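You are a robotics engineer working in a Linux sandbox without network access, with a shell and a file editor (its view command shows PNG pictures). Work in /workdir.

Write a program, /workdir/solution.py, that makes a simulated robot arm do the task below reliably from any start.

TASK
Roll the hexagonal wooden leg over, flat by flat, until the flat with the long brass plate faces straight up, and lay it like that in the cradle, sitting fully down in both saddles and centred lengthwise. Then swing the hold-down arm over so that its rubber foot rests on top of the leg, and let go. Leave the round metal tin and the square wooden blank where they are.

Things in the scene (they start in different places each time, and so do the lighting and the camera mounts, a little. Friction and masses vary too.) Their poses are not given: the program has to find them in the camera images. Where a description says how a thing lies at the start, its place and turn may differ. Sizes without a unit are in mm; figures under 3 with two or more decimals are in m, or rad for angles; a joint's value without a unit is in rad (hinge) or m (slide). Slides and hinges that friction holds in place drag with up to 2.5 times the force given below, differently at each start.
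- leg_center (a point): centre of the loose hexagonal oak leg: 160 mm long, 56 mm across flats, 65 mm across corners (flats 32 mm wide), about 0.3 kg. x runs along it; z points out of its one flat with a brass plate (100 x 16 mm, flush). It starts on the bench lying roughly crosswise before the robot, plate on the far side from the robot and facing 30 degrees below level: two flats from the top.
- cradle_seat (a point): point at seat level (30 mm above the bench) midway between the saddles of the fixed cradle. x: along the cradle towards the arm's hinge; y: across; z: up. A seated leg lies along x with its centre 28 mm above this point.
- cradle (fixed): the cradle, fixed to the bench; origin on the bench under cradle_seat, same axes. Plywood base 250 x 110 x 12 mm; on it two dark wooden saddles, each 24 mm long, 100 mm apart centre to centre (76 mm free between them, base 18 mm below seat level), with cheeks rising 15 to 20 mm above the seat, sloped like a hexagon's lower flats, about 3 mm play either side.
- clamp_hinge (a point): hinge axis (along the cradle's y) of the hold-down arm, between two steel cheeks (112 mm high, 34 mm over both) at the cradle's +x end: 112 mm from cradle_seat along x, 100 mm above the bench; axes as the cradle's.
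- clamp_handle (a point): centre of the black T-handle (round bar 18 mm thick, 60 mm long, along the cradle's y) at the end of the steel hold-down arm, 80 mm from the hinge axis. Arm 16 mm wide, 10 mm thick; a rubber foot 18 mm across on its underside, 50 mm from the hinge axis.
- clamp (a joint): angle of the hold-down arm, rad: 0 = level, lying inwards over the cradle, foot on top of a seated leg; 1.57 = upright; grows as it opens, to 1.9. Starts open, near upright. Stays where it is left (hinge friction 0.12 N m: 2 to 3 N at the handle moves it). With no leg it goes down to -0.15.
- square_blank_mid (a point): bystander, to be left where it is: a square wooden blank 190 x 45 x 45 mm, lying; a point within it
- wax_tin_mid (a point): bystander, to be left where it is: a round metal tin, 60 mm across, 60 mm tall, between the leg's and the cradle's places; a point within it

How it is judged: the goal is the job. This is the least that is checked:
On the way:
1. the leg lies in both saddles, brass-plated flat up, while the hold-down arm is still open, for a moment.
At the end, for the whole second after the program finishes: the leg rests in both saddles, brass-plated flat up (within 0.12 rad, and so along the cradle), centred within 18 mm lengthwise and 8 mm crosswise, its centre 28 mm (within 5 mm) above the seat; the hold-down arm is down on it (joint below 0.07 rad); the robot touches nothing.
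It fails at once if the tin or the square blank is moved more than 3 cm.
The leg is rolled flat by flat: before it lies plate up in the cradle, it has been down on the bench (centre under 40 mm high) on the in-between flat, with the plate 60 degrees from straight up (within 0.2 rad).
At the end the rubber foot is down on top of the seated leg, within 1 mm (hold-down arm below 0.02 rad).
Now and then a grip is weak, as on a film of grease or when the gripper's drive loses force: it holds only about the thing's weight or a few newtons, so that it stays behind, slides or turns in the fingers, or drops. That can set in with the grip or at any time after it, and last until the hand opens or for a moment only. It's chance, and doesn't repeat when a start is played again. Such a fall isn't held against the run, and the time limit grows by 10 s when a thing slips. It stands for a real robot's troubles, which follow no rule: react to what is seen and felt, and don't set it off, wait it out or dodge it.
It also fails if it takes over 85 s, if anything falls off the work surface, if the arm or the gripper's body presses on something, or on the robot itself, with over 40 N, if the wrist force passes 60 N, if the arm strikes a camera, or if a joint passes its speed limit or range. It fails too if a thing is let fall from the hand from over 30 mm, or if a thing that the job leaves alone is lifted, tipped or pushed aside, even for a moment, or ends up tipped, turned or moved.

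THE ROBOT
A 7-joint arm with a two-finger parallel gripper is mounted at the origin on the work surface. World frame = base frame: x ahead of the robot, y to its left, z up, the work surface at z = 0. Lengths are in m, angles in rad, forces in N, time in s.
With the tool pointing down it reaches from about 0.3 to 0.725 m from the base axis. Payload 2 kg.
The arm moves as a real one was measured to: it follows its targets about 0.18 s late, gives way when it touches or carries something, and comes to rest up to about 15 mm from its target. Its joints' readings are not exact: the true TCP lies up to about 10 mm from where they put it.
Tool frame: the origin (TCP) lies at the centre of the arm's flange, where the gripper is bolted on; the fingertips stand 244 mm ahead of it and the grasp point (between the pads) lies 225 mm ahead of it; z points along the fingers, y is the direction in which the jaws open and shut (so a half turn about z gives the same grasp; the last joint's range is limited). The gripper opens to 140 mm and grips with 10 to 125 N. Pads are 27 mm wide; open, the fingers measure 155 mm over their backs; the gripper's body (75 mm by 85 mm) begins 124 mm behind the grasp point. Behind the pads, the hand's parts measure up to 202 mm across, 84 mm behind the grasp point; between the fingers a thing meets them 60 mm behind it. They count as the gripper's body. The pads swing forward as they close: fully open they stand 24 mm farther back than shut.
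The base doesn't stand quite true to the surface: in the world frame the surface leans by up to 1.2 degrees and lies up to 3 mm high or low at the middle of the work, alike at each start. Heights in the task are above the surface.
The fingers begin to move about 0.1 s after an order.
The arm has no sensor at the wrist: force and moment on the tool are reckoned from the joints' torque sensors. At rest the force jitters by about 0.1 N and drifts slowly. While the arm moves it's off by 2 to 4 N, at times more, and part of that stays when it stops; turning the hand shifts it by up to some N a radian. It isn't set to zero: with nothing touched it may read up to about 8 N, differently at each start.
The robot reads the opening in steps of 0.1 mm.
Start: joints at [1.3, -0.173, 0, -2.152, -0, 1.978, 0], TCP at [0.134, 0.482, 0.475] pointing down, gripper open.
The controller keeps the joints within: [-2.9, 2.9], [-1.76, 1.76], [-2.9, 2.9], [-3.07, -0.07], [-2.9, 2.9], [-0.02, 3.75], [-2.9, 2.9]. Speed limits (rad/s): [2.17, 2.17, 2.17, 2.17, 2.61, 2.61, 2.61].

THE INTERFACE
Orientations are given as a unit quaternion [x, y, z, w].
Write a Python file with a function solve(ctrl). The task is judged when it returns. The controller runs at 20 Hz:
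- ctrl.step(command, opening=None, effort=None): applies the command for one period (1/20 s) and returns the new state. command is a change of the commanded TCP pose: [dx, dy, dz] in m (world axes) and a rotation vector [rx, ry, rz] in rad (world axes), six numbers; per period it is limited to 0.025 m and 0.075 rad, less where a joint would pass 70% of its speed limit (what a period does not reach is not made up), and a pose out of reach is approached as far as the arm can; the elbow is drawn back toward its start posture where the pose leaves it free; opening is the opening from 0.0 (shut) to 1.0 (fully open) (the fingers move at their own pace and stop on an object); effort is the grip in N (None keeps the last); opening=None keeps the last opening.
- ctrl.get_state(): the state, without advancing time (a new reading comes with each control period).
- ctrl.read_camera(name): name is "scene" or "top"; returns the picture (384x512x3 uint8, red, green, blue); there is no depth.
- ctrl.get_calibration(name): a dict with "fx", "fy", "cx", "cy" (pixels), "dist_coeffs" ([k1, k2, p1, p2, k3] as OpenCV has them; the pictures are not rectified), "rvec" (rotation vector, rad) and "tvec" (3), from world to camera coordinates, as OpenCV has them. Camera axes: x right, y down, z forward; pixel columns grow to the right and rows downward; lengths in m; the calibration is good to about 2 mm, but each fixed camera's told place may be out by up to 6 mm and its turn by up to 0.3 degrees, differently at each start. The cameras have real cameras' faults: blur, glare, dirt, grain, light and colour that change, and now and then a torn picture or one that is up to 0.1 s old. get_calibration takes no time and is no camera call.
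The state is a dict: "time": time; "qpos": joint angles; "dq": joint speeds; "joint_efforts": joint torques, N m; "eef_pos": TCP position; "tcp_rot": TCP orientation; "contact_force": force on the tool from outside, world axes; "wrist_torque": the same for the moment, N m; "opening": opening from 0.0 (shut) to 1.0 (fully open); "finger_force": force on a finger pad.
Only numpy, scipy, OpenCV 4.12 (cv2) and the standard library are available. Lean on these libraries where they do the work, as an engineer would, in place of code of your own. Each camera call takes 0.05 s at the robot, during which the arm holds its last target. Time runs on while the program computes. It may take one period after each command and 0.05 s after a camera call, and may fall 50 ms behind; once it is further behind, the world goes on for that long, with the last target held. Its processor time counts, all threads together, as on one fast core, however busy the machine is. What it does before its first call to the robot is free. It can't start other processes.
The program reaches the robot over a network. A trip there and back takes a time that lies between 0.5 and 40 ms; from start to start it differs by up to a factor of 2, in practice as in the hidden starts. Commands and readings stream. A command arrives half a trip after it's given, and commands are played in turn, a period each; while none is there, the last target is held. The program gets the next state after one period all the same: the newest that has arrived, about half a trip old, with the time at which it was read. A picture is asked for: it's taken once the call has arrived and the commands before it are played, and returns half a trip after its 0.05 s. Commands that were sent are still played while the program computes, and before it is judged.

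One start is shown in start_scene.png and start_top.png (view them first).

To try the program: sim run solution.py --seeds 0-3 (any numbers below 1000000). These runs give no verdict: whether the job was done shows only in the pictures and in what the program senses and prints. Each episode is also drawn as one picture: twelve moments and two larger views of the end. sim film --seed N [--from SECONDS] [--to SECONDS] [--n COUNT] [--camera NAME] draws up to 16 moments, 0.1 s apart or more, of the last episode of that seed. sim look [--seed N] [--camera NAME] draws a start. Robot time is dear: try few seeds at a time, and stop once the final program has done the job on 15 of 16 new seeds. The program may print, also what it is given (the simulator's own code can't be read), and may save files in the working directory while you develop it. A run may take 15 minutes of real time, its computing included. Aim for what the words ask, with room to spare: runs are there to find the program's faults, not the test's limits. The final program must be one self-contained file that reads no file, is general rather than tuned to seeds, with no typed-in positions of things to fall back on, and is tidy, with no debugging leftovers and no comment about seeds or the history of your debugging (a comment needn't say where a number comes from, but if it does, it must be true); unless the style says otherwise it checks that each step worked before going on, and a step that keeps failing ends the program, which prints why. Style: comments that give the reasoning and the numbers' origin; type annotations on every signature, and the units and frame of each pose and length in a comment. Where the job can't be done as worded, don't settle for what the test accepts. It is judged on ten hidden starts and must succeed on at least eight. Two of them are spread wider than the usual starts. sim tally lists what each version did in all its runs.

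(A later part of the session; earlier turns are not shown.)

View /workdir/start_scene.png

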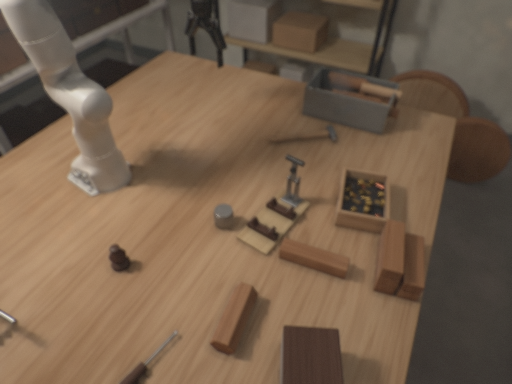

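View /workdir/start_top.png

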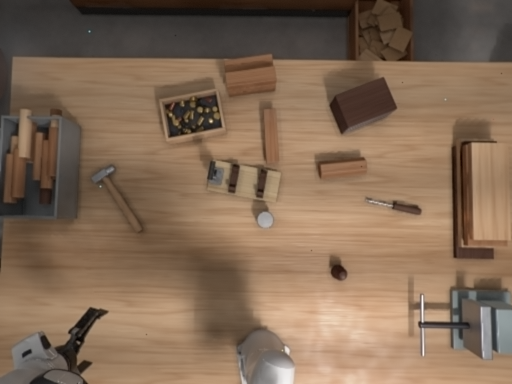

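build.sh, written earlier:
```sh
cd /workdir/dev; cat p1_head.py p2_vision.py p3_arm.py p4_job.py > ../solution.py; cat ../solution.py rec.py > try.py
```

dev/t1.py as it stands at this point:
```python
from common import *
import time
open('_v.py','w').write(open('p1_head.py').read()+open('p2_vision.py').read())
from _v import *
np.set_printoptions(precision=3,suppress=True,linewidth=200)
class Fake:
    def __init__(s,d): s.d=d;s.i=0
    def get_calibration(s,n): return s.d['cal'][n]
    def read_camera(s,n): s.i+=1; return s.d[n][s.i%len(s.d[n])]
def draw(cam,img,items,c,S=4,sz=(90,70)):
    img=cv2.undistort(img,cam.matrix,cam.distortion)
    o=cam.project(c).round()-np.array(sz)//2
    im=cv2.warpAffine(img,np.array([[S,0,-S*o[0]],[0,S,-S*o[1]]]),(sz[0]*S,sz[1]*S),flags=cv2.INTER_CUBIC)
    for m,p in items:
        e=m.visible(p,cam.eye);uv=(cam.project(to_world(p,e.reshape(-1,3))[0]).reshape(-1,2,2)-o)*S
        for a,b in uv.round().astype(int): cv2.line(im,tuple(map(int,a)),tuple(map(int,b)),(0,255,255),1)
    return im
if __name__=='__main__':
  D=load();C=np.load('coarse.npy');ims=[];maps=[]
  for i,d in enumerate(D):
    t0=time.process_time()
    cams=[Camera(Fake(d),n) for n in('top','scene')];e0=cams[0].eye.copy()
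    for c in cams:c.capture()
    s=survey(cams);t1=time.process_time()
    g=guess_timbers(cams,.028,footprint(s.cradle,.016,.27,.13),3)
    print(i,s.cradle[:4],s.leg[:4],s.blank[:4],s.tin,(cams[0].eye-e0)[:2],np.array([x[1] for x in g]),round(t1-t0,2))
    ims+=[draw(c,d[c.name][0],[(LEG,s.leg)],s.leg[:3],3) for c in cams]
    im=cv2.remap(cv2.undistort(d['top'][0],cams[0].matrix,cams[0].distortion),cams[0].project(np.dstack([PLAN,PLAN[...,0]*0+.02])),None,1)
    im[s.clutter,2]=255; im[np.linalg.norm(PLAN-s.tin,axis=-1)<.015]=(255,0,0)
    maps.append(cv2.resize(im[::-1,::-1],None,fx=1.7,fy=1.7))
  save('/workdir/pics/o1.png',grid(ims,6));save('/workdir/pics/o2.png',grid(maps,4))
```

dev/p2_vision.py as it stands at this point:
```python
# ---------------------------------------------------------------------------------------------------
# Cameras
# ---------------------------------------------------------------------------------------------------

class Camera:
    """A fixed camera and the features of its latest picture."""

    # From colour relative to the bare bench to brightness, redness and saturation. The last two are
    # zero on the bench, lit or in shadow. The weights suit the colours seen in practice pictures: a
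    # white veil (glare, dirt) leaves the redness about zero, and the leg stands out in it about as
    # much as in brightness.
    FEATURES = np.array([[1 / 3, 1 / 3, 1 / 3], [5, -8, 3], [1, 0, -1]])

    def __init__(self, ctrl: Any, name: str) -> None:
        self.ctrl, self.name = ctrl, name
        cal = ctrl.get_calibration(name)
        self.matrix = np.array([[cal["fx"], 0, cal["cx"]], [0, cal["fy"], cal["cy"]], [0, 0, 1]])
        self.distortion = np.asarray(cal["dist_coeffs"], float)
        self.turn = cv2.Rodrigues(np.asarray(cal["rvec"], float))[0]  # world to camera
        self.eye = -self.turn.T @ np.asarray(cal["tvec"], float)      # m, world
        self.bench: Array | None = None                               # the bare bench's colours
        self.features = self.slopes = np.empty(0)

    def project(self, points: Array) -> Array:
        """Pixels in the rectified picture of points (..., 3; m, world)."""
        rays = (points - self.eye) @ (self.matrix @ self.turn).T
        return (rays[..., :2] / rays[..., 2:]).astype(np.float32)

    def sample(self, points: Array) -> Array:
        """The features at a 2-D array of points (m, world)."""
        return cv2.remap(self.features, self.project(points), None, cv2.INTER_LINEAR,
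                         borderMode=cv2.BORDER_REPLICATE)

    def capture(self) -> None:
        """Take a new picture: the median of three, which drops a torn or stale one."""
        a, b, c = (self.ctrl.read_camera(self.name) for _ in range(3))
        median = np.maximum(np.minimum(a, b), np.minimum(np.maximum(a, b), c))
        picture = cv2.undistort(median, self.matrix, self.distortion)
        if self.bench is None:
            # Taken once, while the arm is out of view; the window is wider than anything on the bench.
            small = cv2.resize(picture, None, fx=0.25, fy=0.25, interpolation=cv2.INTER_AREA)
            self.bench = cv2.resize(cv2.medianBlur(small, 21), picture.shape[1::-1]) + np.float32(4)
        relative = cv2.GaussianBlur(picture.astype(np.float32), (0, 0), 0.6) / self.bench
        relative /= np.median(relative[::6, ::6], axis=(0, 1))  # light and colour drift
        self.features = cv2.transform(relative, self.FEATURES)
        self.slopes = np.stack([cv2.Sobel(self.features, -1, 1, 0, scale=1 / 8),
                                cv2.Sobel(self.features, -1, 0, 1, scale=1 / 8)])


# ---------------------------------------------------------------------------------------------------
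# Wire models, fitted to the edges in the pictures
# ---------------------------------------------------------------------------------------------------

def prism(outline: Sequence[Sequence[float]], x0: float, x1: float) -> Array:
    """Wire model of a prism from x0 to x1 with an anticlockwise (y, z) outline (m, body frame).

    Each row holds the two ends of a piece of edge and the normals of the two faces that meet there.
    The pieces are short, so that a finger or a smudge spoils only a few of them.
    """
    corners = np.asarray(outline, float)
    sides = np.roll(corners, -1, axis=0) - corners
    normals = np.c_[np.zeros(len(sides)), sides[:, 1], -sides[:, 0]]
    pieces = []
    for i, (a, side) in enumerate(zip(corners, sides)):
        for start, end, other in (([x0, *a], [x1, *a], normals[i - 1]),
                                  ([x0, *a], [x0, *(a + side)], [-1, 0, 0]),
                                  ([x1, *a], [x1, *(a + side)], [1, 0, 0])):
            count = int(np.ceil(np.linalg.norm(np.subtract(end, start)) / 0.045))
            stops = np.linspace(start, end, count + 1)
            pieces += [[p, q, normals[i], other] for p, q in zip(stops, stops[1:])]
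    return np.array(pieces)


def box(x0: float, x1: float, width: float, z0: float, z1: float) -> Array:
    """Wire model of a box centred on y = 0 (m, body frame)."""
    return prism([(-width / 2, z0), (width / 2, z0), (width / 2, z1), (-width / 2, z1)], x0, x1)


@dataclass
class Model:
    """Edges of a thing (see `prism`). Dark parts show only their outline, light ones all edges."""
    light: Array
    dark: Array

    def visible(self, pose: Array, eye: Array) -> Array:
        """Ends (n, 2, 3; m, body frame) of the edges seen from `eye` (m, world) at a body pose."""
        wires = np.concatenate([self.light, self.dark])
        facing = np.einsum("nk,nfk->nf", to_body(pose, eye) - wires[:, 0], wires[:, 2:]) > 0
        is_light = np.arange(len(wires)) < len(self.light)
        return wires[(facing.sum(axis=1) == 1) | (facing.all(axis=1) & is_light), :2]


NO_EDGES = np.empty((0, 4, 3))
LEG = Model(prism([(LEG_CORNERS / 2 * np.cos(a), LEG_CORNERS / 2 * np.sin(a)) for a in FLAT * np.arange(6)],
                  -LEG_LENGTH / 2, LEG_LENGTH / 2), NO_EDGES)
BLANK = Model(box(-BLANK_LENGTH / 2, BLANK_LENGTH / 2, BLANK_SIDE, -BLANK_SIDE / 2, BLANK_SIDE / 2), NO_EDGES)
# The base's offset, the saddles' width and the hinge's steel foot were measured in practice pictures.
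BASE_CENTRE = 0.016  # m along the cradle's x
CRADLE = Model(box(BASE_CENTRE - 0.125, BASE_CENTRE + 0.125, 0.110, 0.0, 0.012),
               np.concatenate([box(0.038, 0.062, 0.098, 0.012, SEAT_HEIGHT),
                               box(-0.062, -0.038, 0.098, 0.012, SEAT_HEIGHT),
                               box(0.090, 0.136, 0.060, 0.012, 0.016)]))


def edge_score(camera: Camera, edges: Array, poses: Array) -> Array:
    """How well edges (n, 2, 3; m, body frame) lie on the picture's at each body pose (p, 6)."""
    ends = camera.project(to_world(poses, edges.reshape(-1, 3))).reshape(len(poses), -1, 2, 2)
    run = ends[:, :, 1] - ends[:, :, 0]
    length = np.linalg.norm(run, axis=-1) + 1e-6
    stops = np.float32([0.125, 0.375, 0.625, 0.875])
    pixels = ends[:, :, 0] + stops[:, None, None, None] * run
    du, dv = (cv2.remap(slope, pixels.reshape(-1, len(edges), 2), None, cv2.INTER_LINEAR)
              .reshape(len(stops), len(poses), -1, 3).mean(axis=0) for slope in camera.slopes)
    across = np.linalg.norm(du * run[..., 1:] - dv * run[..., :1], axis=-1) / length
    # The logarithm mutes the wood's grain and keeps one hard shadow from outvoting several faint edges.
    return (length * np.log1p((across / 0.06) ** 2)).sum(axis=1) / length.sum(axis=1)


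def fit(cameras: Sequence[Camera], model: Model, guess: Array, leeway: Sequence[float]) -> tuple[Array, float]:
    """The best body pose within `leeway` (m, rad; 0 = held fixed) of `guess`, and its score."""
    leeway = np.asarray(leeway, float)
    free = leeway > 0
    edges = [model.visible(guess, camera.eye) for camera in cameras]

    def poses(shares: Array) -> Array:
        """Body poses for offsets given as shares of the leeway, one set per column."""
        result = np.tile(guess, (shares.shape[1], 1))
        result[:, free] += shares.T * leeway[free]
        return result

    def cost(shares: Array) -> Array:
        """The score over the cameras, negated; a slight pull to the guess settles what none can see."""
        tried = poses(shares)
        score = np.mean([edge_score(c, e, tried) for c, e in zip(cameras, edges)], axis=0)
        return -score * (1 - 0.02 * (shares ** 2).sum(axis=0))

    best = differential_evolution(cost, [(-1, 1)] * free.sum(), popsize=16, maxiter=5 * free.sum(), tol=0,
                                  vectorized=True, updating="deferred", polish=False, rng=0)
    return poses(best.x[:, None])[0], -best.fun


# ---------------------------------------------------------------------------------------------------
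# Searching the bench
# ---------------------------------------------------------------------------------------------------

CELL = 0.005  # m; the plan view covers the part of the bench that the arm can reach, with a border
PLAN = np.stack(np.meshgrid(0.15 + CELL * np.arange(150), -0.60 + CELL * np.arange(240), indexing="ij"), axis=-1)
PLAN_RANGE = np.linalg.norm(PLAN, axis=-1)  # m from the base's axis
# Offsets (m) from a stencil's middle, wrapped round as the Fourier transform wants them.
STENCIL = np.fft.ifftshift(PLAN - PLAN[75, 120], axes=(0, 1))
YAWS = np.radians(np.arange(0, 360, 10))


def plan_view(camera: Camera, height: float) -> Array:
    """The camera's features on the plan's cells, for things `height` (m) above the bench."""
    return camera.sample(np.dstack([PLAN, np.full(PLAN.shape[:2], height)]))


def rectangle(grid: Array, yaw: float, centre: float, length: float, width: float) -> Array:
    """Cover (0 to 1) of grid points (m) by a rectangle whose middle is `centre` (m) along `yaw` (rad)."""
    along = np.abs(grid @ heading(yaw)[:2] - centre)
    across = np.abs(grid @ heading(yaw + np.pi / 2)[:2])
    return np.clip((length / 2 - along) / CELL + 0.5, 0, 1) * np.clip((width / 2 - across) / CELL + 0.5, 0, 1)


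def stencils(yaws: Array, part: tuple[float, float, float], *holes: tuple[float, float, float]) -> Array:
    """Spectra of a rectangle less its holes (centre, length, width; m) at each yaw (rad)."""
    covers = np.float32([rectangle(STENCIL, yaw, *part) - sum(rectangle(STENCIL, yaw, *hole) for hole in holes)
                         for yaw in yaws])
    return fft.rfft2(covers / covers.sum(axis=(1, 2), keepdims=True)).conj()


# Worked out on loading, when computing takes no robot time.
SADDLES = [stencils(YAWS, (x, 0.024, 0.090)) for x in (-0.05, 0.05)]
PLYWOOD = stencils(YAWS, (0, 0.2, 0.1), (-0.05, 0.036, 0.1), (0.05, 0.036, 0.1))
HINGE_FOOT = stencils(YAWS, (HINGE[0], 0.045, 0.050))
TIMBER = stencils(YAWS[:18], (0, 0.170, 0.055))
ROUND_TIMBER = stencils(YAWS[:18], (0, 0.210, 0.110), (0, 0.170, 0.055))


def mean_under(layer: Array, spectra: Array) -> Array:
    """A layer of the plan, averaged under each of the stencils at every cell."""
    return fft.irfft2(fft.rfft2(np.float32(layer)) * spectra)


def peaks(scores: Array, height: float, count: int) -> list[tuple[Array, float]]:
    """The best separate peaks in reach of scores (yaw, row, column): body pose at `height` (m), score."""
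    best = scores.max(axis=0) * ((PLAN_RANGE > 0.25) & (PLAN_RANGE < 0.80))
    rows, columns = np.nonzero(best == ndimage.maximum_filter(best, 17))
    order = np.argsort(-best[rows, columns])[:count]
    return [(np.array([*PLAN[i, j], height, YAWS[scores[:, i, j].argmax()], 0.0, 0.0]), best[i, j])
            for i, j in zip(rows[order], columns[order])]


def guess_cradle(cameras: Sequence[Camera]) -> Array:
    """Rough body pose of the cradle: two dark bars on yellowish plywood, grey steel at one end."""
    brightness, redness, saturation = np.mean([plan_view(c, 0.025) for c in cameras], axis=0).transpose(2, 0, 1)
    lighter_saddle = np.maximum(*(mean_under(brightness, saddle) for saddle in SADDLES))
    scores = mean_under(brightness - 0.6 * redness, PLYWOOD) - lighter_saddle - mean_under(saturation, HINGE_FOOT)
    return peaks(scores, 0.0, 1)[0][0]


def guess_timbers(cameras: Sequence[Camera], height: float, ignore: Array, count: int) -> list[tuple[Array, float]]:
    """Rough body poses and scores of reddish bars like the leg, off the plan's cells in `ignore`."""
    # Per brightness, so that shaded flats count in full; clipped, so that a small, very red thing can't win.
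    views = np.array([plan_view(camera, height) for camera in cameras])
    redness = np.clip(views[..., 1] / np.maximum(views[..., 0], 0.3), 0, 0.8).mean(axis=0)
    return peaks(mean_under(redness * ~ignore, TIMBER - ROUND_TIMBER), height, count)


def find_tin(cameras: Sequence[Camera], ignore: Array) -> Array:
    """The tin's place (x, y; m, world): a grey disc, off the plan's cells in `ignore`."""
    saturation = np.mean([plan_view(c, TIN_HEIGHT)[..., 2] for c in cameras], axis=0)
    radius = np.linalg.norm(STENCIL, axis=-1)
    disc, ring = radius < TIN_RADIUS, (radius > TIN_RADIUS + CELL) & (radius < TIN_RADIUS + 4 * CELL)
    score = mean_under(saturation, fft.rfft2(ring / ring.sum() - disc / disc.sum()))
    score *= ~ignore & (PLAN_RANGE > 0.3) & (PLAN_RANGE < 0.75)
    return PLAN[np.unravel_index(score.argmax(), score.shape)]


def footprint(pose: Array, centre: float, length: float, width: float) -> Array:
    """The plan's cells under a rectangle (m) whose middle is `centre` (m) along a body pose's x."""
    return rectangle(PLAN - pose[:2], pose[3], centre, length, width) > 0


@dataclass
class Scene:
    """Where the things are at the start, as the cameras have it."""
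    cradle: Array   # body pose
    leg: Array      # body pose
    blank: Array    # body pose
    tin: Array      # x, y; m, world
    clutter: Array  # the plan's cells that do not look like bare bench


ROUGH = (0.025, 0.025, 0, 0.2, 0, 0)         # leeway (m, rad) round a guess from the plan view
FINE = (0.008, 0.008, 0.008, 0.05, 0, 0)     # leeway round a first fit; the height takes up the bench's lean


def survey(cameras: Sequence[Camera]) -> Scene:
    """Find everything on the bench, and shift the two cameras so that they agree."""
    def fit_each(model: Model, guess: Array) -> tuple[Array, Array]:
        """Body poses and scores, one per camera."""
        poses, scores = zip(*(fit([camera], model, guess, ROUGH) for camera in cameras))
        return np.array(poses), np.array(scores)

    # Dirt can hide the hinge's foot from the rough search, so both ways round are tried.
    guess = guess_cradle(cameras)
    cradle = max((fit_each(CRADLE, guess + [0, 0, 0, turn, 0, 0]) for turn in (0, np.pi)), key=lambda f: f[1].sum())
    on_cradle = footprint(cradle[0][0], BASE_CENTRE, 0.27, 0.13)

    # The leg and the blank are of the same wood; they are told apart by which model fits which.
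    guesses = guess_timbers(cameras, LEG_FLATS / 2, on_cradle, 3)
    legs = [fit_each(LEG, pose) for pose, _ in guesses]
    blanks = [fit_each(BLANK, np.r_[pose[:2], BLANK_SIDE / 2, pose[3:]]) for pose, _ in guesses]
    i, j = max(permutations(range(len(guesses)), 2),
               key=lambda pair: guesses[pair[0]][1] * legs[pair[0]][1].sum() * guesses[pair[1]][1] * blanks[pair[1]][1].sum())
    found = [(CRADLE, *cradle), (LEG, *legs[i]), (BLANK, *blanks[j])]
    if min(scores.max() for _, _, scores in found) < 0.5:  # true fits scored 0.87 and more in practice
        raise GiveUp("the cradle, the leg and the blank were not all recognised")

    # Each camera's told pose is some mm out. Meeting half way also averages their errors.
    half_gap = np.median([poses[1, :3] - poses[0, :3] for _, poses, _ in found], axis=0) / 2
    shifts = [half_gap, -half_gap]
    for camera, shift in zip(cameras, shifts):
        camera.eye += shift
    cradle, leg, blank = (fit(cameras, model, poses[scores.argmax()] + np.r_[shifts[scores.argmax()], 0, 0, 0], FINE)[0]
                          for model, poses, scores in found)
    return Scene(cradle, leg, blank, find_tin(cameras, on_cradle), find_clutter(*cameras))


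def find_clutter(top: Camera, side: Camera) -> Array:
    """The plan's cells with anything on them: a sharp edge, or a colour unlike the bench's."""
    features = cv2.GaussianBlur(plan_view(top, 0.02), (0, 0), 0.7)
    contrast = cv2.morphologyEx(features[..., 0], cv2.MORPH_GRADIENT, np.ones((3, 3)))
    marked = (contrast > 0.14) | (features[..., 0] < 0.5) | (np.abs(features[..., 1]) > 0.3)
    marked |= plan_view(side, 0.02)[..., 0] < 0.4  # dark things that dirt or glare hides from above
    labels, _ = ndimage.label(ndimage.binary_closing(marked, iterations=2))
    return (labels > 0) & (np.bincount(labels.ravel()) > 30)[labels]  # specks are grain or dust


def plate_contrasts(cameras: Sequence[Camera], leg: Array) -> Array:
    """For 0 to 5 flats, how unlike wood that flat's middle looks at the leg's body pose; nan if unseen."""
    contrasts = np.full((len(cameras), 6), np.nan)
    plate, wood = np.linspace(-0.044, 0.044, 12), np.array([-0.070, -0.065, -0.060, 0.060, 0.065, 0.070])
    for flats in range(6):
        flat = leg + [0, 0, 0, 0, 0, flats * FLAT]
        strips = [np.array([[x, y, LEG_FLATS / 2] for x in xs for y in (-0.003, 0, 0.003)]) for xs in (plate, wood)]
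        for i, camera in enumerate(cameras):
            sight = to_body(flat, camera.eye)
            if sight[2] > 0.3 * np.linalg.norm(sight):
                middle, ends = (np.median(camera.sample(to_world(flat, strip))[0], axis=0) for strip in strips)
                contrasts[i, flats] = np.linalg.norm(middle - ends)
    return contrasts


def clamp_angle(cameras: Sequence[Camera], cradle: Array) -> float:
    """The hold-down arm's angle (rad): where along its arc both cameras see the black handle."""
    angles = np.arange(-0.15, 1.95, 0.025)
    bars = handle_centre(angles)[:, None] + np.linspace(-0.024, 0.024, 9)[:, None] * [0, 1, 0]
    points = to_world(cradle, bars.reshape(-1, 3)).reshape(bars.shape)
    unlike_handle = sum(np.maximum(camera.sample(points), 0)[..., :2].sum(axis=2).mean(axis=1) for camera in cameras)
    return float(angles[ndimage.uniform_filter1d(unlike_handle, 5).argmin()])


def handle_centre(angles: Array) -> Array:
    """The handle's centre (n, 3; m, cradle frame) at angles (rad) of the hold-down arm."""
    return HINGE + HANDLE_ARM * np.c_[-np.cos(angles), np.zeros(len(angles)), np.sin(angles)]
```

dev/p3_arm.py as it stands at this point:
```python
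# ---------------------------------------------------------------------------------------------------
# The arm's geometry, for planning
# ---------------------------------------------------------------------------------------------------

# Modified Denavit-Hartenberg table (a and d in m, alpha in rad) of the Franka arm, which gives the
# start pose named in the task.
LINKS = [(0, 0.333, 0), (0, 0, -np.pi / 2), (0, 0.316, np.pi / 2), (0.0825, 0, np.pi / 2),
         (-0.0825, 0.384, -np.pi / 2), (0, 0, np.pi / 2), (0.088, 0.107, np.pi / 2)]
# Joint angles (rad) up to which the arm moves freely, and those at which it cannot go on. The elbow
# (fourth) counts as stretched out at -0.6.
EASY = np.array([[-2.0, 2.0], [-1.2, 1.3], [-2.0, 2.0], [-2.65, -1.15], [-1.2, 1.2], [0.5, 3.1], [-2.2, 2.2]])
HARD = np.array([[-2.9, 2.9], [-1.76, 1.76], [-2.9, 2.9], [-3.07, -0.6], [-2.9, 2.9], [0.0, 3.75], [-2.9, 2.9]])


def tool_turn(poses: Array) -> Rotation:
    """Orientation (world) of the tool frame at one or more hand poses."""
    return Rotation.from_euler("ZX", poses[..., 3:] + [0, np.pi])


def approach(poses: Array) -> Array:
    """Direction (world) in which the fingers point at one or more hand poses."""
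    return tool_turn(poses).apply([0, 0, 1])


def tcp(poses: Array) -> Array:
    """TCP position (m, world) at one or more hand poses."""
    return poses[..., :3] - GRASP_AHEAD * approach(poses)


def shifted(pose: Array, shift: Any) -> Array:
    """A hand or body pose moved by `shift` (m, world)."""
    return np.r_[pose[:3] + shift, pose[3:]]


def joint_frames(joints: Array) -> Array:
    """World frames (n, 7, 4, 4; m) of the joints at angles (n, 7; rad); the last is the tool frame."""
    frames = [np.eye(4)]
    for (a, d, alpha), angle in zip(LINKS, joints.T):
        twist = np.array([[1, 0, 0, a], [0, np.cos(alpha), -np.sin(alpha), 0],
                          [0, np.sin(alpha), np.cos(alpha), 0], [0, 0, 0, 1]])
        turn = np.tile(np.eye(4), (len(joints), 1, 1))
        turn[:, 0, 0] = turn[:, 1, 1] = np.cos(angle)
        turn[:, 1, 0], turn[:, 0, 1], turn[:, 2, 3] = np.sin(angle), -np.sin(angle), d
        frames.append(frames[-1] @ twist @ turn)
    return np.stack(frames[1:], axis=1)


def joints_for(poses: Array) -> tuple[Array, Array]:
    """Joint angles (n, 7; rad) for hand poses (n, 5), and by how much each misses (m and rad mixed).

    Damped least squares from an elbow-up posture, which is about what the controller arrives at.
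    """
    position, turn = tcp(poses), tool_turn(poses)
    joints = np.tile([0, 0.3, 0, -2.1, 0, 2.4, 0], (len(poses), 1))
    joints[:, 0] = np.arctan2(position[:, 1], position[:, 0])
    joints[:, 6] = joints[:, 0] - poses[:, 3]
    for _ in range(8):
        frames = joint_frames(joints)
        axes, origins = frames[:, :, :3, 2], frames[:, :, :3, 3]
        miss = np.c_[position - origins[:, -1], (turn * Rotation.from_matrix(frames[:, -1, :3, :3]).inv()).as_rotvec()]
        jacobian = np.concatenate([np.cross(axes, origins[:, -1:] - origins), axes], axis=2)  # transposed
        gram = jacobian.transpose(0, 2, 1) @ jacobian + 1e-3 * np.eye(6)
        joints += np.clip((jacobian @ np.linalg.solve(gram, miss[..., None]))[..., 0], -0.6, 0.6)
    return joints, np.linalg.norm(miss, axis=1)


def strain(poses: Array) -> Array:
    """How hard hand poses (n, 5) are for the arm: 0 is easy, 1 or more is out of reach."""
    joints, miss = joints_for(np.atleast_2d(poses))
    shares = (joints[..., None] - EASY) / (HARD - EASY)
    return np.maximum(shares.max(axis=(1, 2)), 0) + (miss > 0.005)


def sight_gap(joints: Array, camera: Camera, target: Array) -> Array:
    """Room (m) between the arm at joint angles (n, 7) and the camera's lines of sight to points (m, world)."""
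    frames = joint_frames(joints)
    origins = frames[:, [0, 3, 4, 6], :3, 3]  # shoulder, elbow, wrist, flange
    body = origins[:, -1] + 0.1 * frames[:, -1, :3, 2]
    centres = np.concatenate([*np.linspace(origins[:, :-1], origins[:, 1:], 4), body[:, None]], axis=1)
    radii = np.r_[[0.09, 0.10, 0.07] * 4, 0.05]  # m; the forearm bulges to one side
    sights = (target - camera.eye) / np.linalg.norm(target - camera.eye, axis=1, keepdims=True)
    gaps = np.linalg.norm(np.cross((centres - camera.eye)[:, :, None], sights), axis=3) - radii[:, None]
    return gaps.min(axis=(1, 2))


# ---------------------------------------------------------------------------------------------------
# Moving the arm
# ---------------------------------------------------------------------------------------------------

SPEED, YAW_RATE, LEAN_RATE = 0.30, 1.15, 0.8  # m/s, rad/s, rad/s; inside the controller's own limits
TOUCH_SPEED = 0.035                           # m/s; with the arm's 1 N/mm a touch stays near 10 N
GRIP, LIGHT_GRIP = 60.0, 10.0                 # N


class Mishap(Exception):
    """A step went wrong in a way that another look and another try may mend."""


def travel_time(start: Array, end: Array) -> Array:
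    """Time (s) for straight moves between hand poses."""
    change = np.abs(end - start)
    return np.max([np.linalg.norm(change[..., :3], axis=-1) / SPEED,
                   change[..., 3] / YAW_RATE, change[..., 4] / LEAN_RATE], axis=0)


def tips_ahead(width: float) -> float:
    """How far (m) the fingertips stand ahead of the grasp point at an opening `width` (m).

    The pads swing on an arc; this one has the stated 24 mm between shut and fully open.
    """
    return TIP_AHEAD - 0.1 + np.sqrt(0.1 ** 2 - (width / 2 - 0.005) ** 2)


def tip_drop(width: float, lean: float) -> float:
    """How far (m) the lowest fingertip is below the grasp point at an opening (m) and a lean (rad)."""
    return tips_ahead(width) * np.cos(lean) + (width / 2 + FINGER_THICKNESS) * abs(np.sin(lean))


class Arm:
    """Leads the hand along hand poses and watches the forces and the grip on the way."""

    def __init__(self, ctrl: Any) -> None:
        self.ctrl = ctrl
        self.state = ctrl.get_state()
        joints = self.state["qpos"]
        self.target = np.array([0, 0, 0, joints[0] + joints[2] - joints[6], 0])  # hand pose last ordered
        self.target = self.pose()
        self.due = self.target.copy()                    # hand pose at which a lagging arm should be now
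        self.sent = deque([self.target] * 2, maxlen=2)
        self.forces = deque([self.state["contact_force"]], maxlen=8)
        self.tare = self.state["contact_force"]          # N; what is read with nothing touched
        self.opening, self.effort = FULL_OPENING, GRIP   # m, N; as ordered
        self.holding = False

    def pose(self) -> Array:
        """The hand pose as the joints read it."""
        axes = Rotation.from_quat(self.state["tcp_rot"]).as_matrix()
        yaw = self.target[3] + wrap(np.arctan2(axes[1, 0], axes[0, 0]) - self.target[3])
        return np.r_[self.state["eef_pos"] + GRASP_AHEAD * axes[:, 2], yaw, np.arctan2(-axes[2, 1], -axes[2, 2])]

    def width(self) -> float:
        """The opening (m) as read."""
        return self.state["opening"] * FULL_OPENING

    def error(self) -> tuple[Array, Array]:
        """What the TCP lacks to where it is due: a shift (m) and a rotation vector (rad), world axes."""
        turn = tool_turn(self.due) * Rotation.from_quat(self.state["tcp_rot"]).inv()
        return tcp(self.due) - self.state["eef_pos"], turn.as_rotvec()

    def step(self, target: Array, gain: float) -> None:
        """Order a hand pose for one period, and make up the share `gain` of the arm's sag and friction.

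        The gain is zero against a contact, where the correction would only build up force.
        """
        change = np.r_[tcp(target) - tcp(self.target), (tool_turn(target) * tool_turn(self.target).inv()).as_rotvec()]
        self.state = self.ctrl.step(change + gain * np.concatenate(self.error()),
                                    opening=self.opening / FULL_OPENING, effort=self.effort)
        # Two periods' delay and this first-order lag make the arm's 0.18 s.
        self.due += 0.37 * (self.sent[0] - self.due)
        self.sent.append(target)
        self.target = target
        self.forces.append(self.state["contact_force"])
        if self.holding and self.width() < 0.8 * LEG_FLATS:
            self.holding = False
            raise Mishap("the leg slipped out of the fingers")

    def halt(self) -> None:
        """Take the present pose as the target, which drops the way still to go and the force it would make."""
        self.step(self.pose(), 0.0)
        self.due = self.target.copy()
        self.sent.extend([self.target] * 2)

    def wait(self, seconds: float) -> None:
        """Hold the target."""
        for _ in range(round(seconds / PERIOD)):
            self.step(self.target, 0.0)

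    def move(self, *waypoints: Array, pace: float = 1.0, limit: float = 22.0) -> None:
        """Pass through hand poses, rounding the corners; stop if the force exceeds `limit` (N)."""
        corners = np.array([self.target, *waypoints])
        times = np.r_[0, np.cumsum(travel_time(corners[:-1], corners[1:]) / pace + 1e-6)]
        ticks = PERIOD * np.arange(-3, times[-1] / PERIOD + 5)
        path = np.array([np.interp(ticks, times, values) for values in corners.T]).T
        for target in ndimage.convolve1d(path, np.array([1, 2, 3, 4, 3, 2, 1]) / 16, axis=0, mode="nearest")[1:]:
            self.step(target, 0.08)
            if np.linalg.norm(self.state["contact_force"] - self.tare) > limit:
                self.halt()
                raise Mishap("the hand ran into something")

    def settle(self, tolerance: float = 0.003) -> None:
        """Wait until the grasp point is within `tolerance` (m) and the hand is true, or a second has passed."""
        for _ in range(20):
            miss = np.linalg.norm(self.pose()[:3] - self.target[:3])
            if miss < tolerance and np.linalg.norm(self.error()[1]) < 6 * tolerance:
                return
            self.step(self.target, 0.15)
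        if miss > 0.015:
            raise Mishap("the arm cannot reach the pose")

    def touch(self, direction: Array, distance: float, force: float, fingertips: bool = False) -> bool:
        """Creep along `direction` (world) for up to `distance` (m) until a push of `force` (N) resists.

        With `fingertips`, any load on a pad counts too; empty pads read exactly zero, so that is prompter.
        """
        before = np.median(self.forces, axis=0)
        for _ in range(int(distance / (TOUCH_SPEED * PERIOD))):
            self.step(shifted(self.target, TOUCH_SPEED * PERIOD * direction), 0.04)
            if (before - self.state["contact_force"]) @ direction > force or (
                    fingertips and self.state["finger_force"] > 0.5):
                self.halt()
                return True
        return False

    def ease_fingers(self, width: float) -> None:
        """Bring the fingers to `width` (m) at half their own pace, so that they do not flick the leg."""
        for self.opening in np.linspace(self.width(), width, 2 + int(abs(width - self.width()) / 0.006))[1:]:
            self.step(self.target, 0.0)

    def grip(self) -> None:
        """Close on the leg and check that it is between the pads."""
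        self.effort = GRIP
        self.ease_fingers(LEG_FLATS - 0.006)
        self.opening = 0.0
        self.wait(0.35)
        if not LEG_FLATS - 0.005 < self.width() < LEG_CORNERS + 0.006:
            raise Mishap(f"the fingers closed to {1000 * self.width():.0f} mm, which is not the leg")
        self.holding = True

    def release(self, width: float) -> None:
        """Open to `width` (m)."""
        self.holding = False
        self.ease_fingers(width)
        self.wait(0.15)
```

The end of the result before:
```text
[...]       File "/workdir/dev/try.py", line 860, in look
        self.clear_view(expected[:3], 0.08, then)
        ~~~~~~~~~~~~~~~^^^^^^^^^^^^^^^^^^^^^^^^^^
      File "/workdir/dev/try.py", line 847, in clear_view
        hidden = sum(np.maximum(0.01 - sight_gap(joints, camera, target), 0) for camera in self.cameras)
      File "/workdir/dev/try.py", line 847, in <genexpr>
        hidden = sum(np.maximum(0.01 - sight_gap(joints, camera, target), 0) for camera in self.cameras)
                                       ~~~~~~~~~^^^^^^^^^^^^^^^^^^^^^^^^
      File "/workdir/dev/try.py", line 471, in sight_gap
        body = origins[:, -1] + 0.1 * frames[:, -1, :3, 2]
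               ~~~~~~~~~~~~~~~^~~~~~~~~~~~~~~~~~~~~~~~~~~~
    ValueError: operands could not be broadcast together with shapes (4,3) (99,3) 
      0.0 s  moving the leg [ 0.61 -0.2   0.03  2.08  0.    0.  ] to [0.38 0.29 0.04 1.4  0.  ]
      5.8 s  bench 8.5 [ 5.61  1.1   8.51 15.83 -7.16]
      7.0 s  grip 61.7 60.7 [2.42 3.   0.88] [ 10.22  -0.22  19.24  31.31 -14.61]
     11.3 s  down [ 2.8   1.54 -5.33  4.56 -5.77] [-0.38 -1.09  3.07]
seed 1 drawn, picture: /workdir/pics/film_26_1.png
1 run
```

```bash
cd /workdir/dev; python3 - <<'E'
s=open('p2_vision.py').read()
a=s.index('    # Per brightness, so'); b=s.index('def find_tin')
s=s[:a]+'''    # Clipped, so that neither plywood beside a thing nor a small, very red thing can win.
    redness = np.mean([np.clip(plan_view(c, height)[..., 1], 0, 0.5) for c in cameras], axis=0) * ~ignore
    # The less red half is held against the redder side: a blob or the rim of a large thing scores little.
    halves, ends, sides = ([mean_under(redness, part) for part in parts] for parts in (TIMBER_HALVES, TIMBER_ENDS, TIMBER_SIDES))
    scores = (np.minimum(*halves) + np.mean(halves, axis=0) - np.maximum(*sides) - np.mean(ends, axis=0)) / 2
    return peaks(scores, height, count)


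'''+s[b:]
s=s.replace('''TIMBER = stencils(YAWS[:18], (0, 0.170, 0.055))
ROUND_TIMBER = stencils(YAWS[:18], (0, 0.210, 0.110), (0, 0.170, 0.055))
''','''TIMBER_HALVES = [stencils(YAWS[:18], (x, 0.085, 0.055)) for x in (-0.0425, 0.0425)]
TIMBER_ENDS = [stencils(YAWS[:18], (x, 0.030, 0.055)) for x in (-0.105, 0.105)]
TIMBER_SIDES = [stencils(YAWS[:18] + np.pi / 2, (y, 0.025, 0.170)) for y in (-0.048, 0.048)]
''')
open('p2_vision.py','w').write(s)
s=open('p3_arm.py').read()
s=s.replace("origins = frames[:, [0, 3, 4, 6], :3, 3]  # shoulder","origins = frames[:, :, :3, 3][:, [0, 3, 4, 6]]  # shoulder")
s=s.replace("origins = frames[:, [0, 3, 4, 6], :3, 3]","XX")
open('p3_arm.py','w').write(s)
E
python3 t1.py | cut -c1-220; sh build.sh; cd ..; sim run dev/try.py --seeds 1
```

```text
0 [ 0.648 -0.259  0.003  1.651] [0.626 0.173 0.026 1.506] [ 0.739 -0.011  0.02   0.183] [0.46 0.04] [-0.004  0.001] [0.204 0.133 0.057] 1.76
1 [ 0.61   0.147 -0.001  1.507] [ 0.611 -0.195  0.027  2.084] [ 0.706 -0.014  0.021  0.134] [ 0.43  -0.005] [ 0.003 -0.005] [0.391 0.295 0.079] 0.94
2 [ 0.469 -0.295  0.006  1.253] [0.492 0.196 0.027 0.973] [0.69  0.047 0.022 0.293] [0.48 0.02] [-0.003  0.001] [0.266 0.237 0.137] 0.92
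3 [ 0.48   0.178 -0.001  1.323] [ 0.601 -0.3    0.029  1.852] [0.669 0.02  0.023 3.113] [ 0.51  -0.005] [-0.  0.] [0.237 0.229 0.137] 0.64
4 [ 0.666 -0.113 -0.     1.339] [0.555 0.122 0.029 0.808] [0.741 0.099 0.022 3.063] [0.46 0.01] [-0.     0.002] [0.255 0.222 0.089] 0.83
5 [0.516 0.102 0.    1.253] [ 0.576 -0.205  0.028  1.407] [0.711 0.024 0.022 0.087] [ 0.385 -0.07 ] [-0.    -0.001] [0.255 0.212 0.089] 0.84
6 [ 0.65   0.191 -0.002  1.799] [ 0.431 -0.168  0.033  1.256] [ 0.7   -0.007  0.022  2.909] [0.49  0.045] [-0.001  0.001] [0.263 0.22  0.095] 0.61
7 [ 0.537  0.14  -0.     1.393] [ 0.477 -0.123  0.03   2.224] [ 0.7   -0.01   0.018  0.245] [0.405 0.02 ] [0.002 0.002] [0.19  0.17  0.063] 0.62
8 [ 0.546 -0.22   0.002  1.475] [0.508 0.225 0.025 2.081] [ 0.654 -0.01   0.022  2.756] [0.455 0.03 ] [ 0.004 -0.001] [0.21  0.168 0.132] 1.15
9 [0.653 0.233 0.    1.865] [ 0.596 -0.226  0.029  1.52 ] [0.651 0.007 0.021 2.955] [0.46  0.035] [-0.006  0.001] [0.145 0.106 0.098] 0.98
10 [ 0.435  0.264 -0.003  1.233] [ 0.57  -0.234  0.031  1.666] [0.667 0.003 0.022 2.787] [0.475 0.04 ] [ 0.002 -0.002] [0.193 0.177 0.074] 0.67
11 [ 0.521 -0.186  0.004  1.809] [0.588 0.17  0.027 1.266] [0.7   0.    0.022 0.264] [0.46 0.04] [0.002 0.002] [0.361 0.27  0.08 ] 0.65
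12 [ 0.579  0.235 -0.002  1.294] [ 0.636 -0.16   0.03   1.46 ] [ 0.706  0.053  0.022 -0.041] [0.48 0.03] [ 0.002 -0.004] [0.328 0.279 0.063] 0.66
13 [ 0.568  0.2   -0.001  1.217] [ 0.534 -0.111  0.029  1.648] [ 0.691 -0.     0.021  0.118] [0.495 0.03 ] [-0.003 -0.001] [0.29  0.228 0.104] 0.78
14 [ 0.646 -0.204  0.004  1.457] [0.534 0.107 0.028 1.163] [ 0.679  0.017  0.022 -0.031] [ 0.45  -0.015] [ 0.001 -0.002] [0.388 0.275 0.109] 1.13
15 [ 0.625  0.244 -0.001  1.724] [ 0.602 -0.245  0.029  2.001] [ 0.677 -0.017  0.022  0.189] [0.51  0.025] [-0.001  0.001] [0.294 0.285 0.07 ] 0.61
16 [ 0.455  0.312 -0.002  1.815] [ 0.444 -0.123  0.029  1.442] [0.653 0.016 0.022 0.105] [0.455 0.025] [0.004 0.003] [0.391 0.371 0.127] 0.63
17 [ 0.533 -0.152  0.004  1.661] [0.504 0.145 0.027 1.516] [0.705 0.017 0.022 0.211] [0.41  0.015] [ 0.004 -0.003] [0.219 0.175 0.089] 0.6
18 [0.436 0.1   0.    1.618] [ 0.647 -0.261  0.028  0.849] [0.706 0.011 0.02  0.006] [ 0.635 -0.09 ] [ 0.002 -0.001] [0.376 0.35  0.116] 0.61
19 [ 0.436  0.307 -0.001  1.603] [ 0.42  -0.18   0.029  0.733] [ 0.711  0.017  0.02  -0.086] [0.515 0.035] [-0.005 -0.001] [0.259 0.259 0.095] 0.6
20 [ 0.431  0.31  -0.003  1.908] [ 0.525 -0.198  0.032  1.79 ] [ 0.699 -0.002  0.022  2.916] [0.495 0.04 ] [0.003 0.   ] [0.349 0.341 0.077] 0.6
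21 [ 0.641 -0.224  0.002  1.298] [0.632 0.232 0.026 1.08 ] [0.712 0.032 0.021 0.027] [ 0.48 -0.01] [-0.004 -0.002] [0.278 0.192 0.057] 0.64
22 [0.469 0.125 0.    7.843] [ 0.599 -0.178  0.028  2.123] [ 0.691 -0.003  0.02   2.994] [ 0.5   -0.035] [-0.001  0.002] [0.403 0.315 0.073] 0.63
23 [ 0.535 -0.273  0.004  1.366] [0.648 0.262 0.024 1.434] [0.679 0.048 0.022 0.077] [0.49  0.045] [-0.002  0.003] [0.349 0.325 0.134] 0.79
seed 1: ran (50.38 s, 0.43 s of it while the program computed)
  peaks (forces smoothed over 0.04 s; joint_speed as a share of its limit): {'wrist_N': 14.96, 'joint_speed': 0.7}
  printed:
      0.0 s  moving the leg [ 0.61 -0.2   0.03  2.08  0.    0.  ] to [0.38 0.29 0.04 1.4  0.  ]
      5.3 s  bench 8.6 [ 5.58  1.11  8.56 15.9  -7.06]
      6.5 s  grip 61.7 60.7 [0.7  3.1  0.12] [ 10.2   -0.22  19.29  31.42 -14.46]
     10.8 s  down [ 2.78  1.52 -5.41  4.55 -5.69] [0.8  0.75 3.57]
     12.9 s  look [ -9.02  -3.54  -2.67 -17.7    0.     0.  ] 1.11
     12.9 s  plate 2 [[0.08, 0.04, nan, nan, nan, 0.12], [0.04, 0.02, nan, nan, nan, nan]]
     12.9 s  rolling one flat
     17.2 s  bench -4.8 [-6.13 -1.36 -4.85 -0.15 -7.43]
     18.3 s  grip 53.6 62.0 [ 1.71 -1.31 -2.28] [-4.79 -1.68 -3.75 -5.56 -7.92]
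     22.5 s  down [  6.12   3.6    3.34   0.03 -20.35] [-2.87 -0.23  8.06]
     24.9 s  look [  3.74  -4.81  -4.68 -14.91   0.     0.  ] 1.07
     24.9 s  plate 1 [[0.14, 0.14, nan, nan, nan, 0.09], [0.11, 0.15, nan, nan, nan, nan]]
     24.9 s  rolling the last flat and carrying the leg to the cradle 1.50 -0.52
     29.1 s  bench 1.4 [-3.37 -0.96  1.43 -3.77 -4.1 ]
     30.2 s  grip 53.6 61.9 [ 1.06  0.89 -3.49] [-1.99 -1.84  2.66 -3.11 -6.51]
     35.2 s    top [ 4.22 -4.87  0.   -4.9   0.    0.  ] 1.13
     35.2 s    scene [ 4.05 -9.45  0.    7.25  0.    0.  ] 1.46
     35.2 s  held [-0.    0.07] [ 4.05 -9.45  0.    7.25  0.    0.  ] 1.46
     38.5 s  down [ 0.51 -3.23  3.29 -3.3  -2.78] [-1.23  1.99  0.45]
     40.8 s  look [ 3.    0.57 -0.7  -4.95  0.    0.  ] 1.39
     40.8 s  plate 0 [[0.46, 0.06, nan, nan, nan, 0.13], [0.5, 0.04, nan, nan, nan, nan]]
     40.8 s  clamp 1.27 [ 0.77 -2.95 57.3 ]
     40.8 s  closing the clamp (np.float64(1.502491722340923), np.float64(0.0))
     47.1 s  stall [ 1.45 -1.75 -3.92  3.99 -2.3 ] [-2.54 -2.07 15.25]
     48.7 s  look [-0.34 -0.41  0.03  0.03  0.    0.  ] 1.25
     48.7 s  plate 0 [[0.45, 0.06, nan, nan, nan, 0.21], [0.28, 0.03, nan, nan, nan, nan]]
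     48.7 s  clamp -0.08 [ 0.34 -2.64 57.33]
seed 1 drawn, picture: /workdir/pics/film_27_1.png
1 run
```

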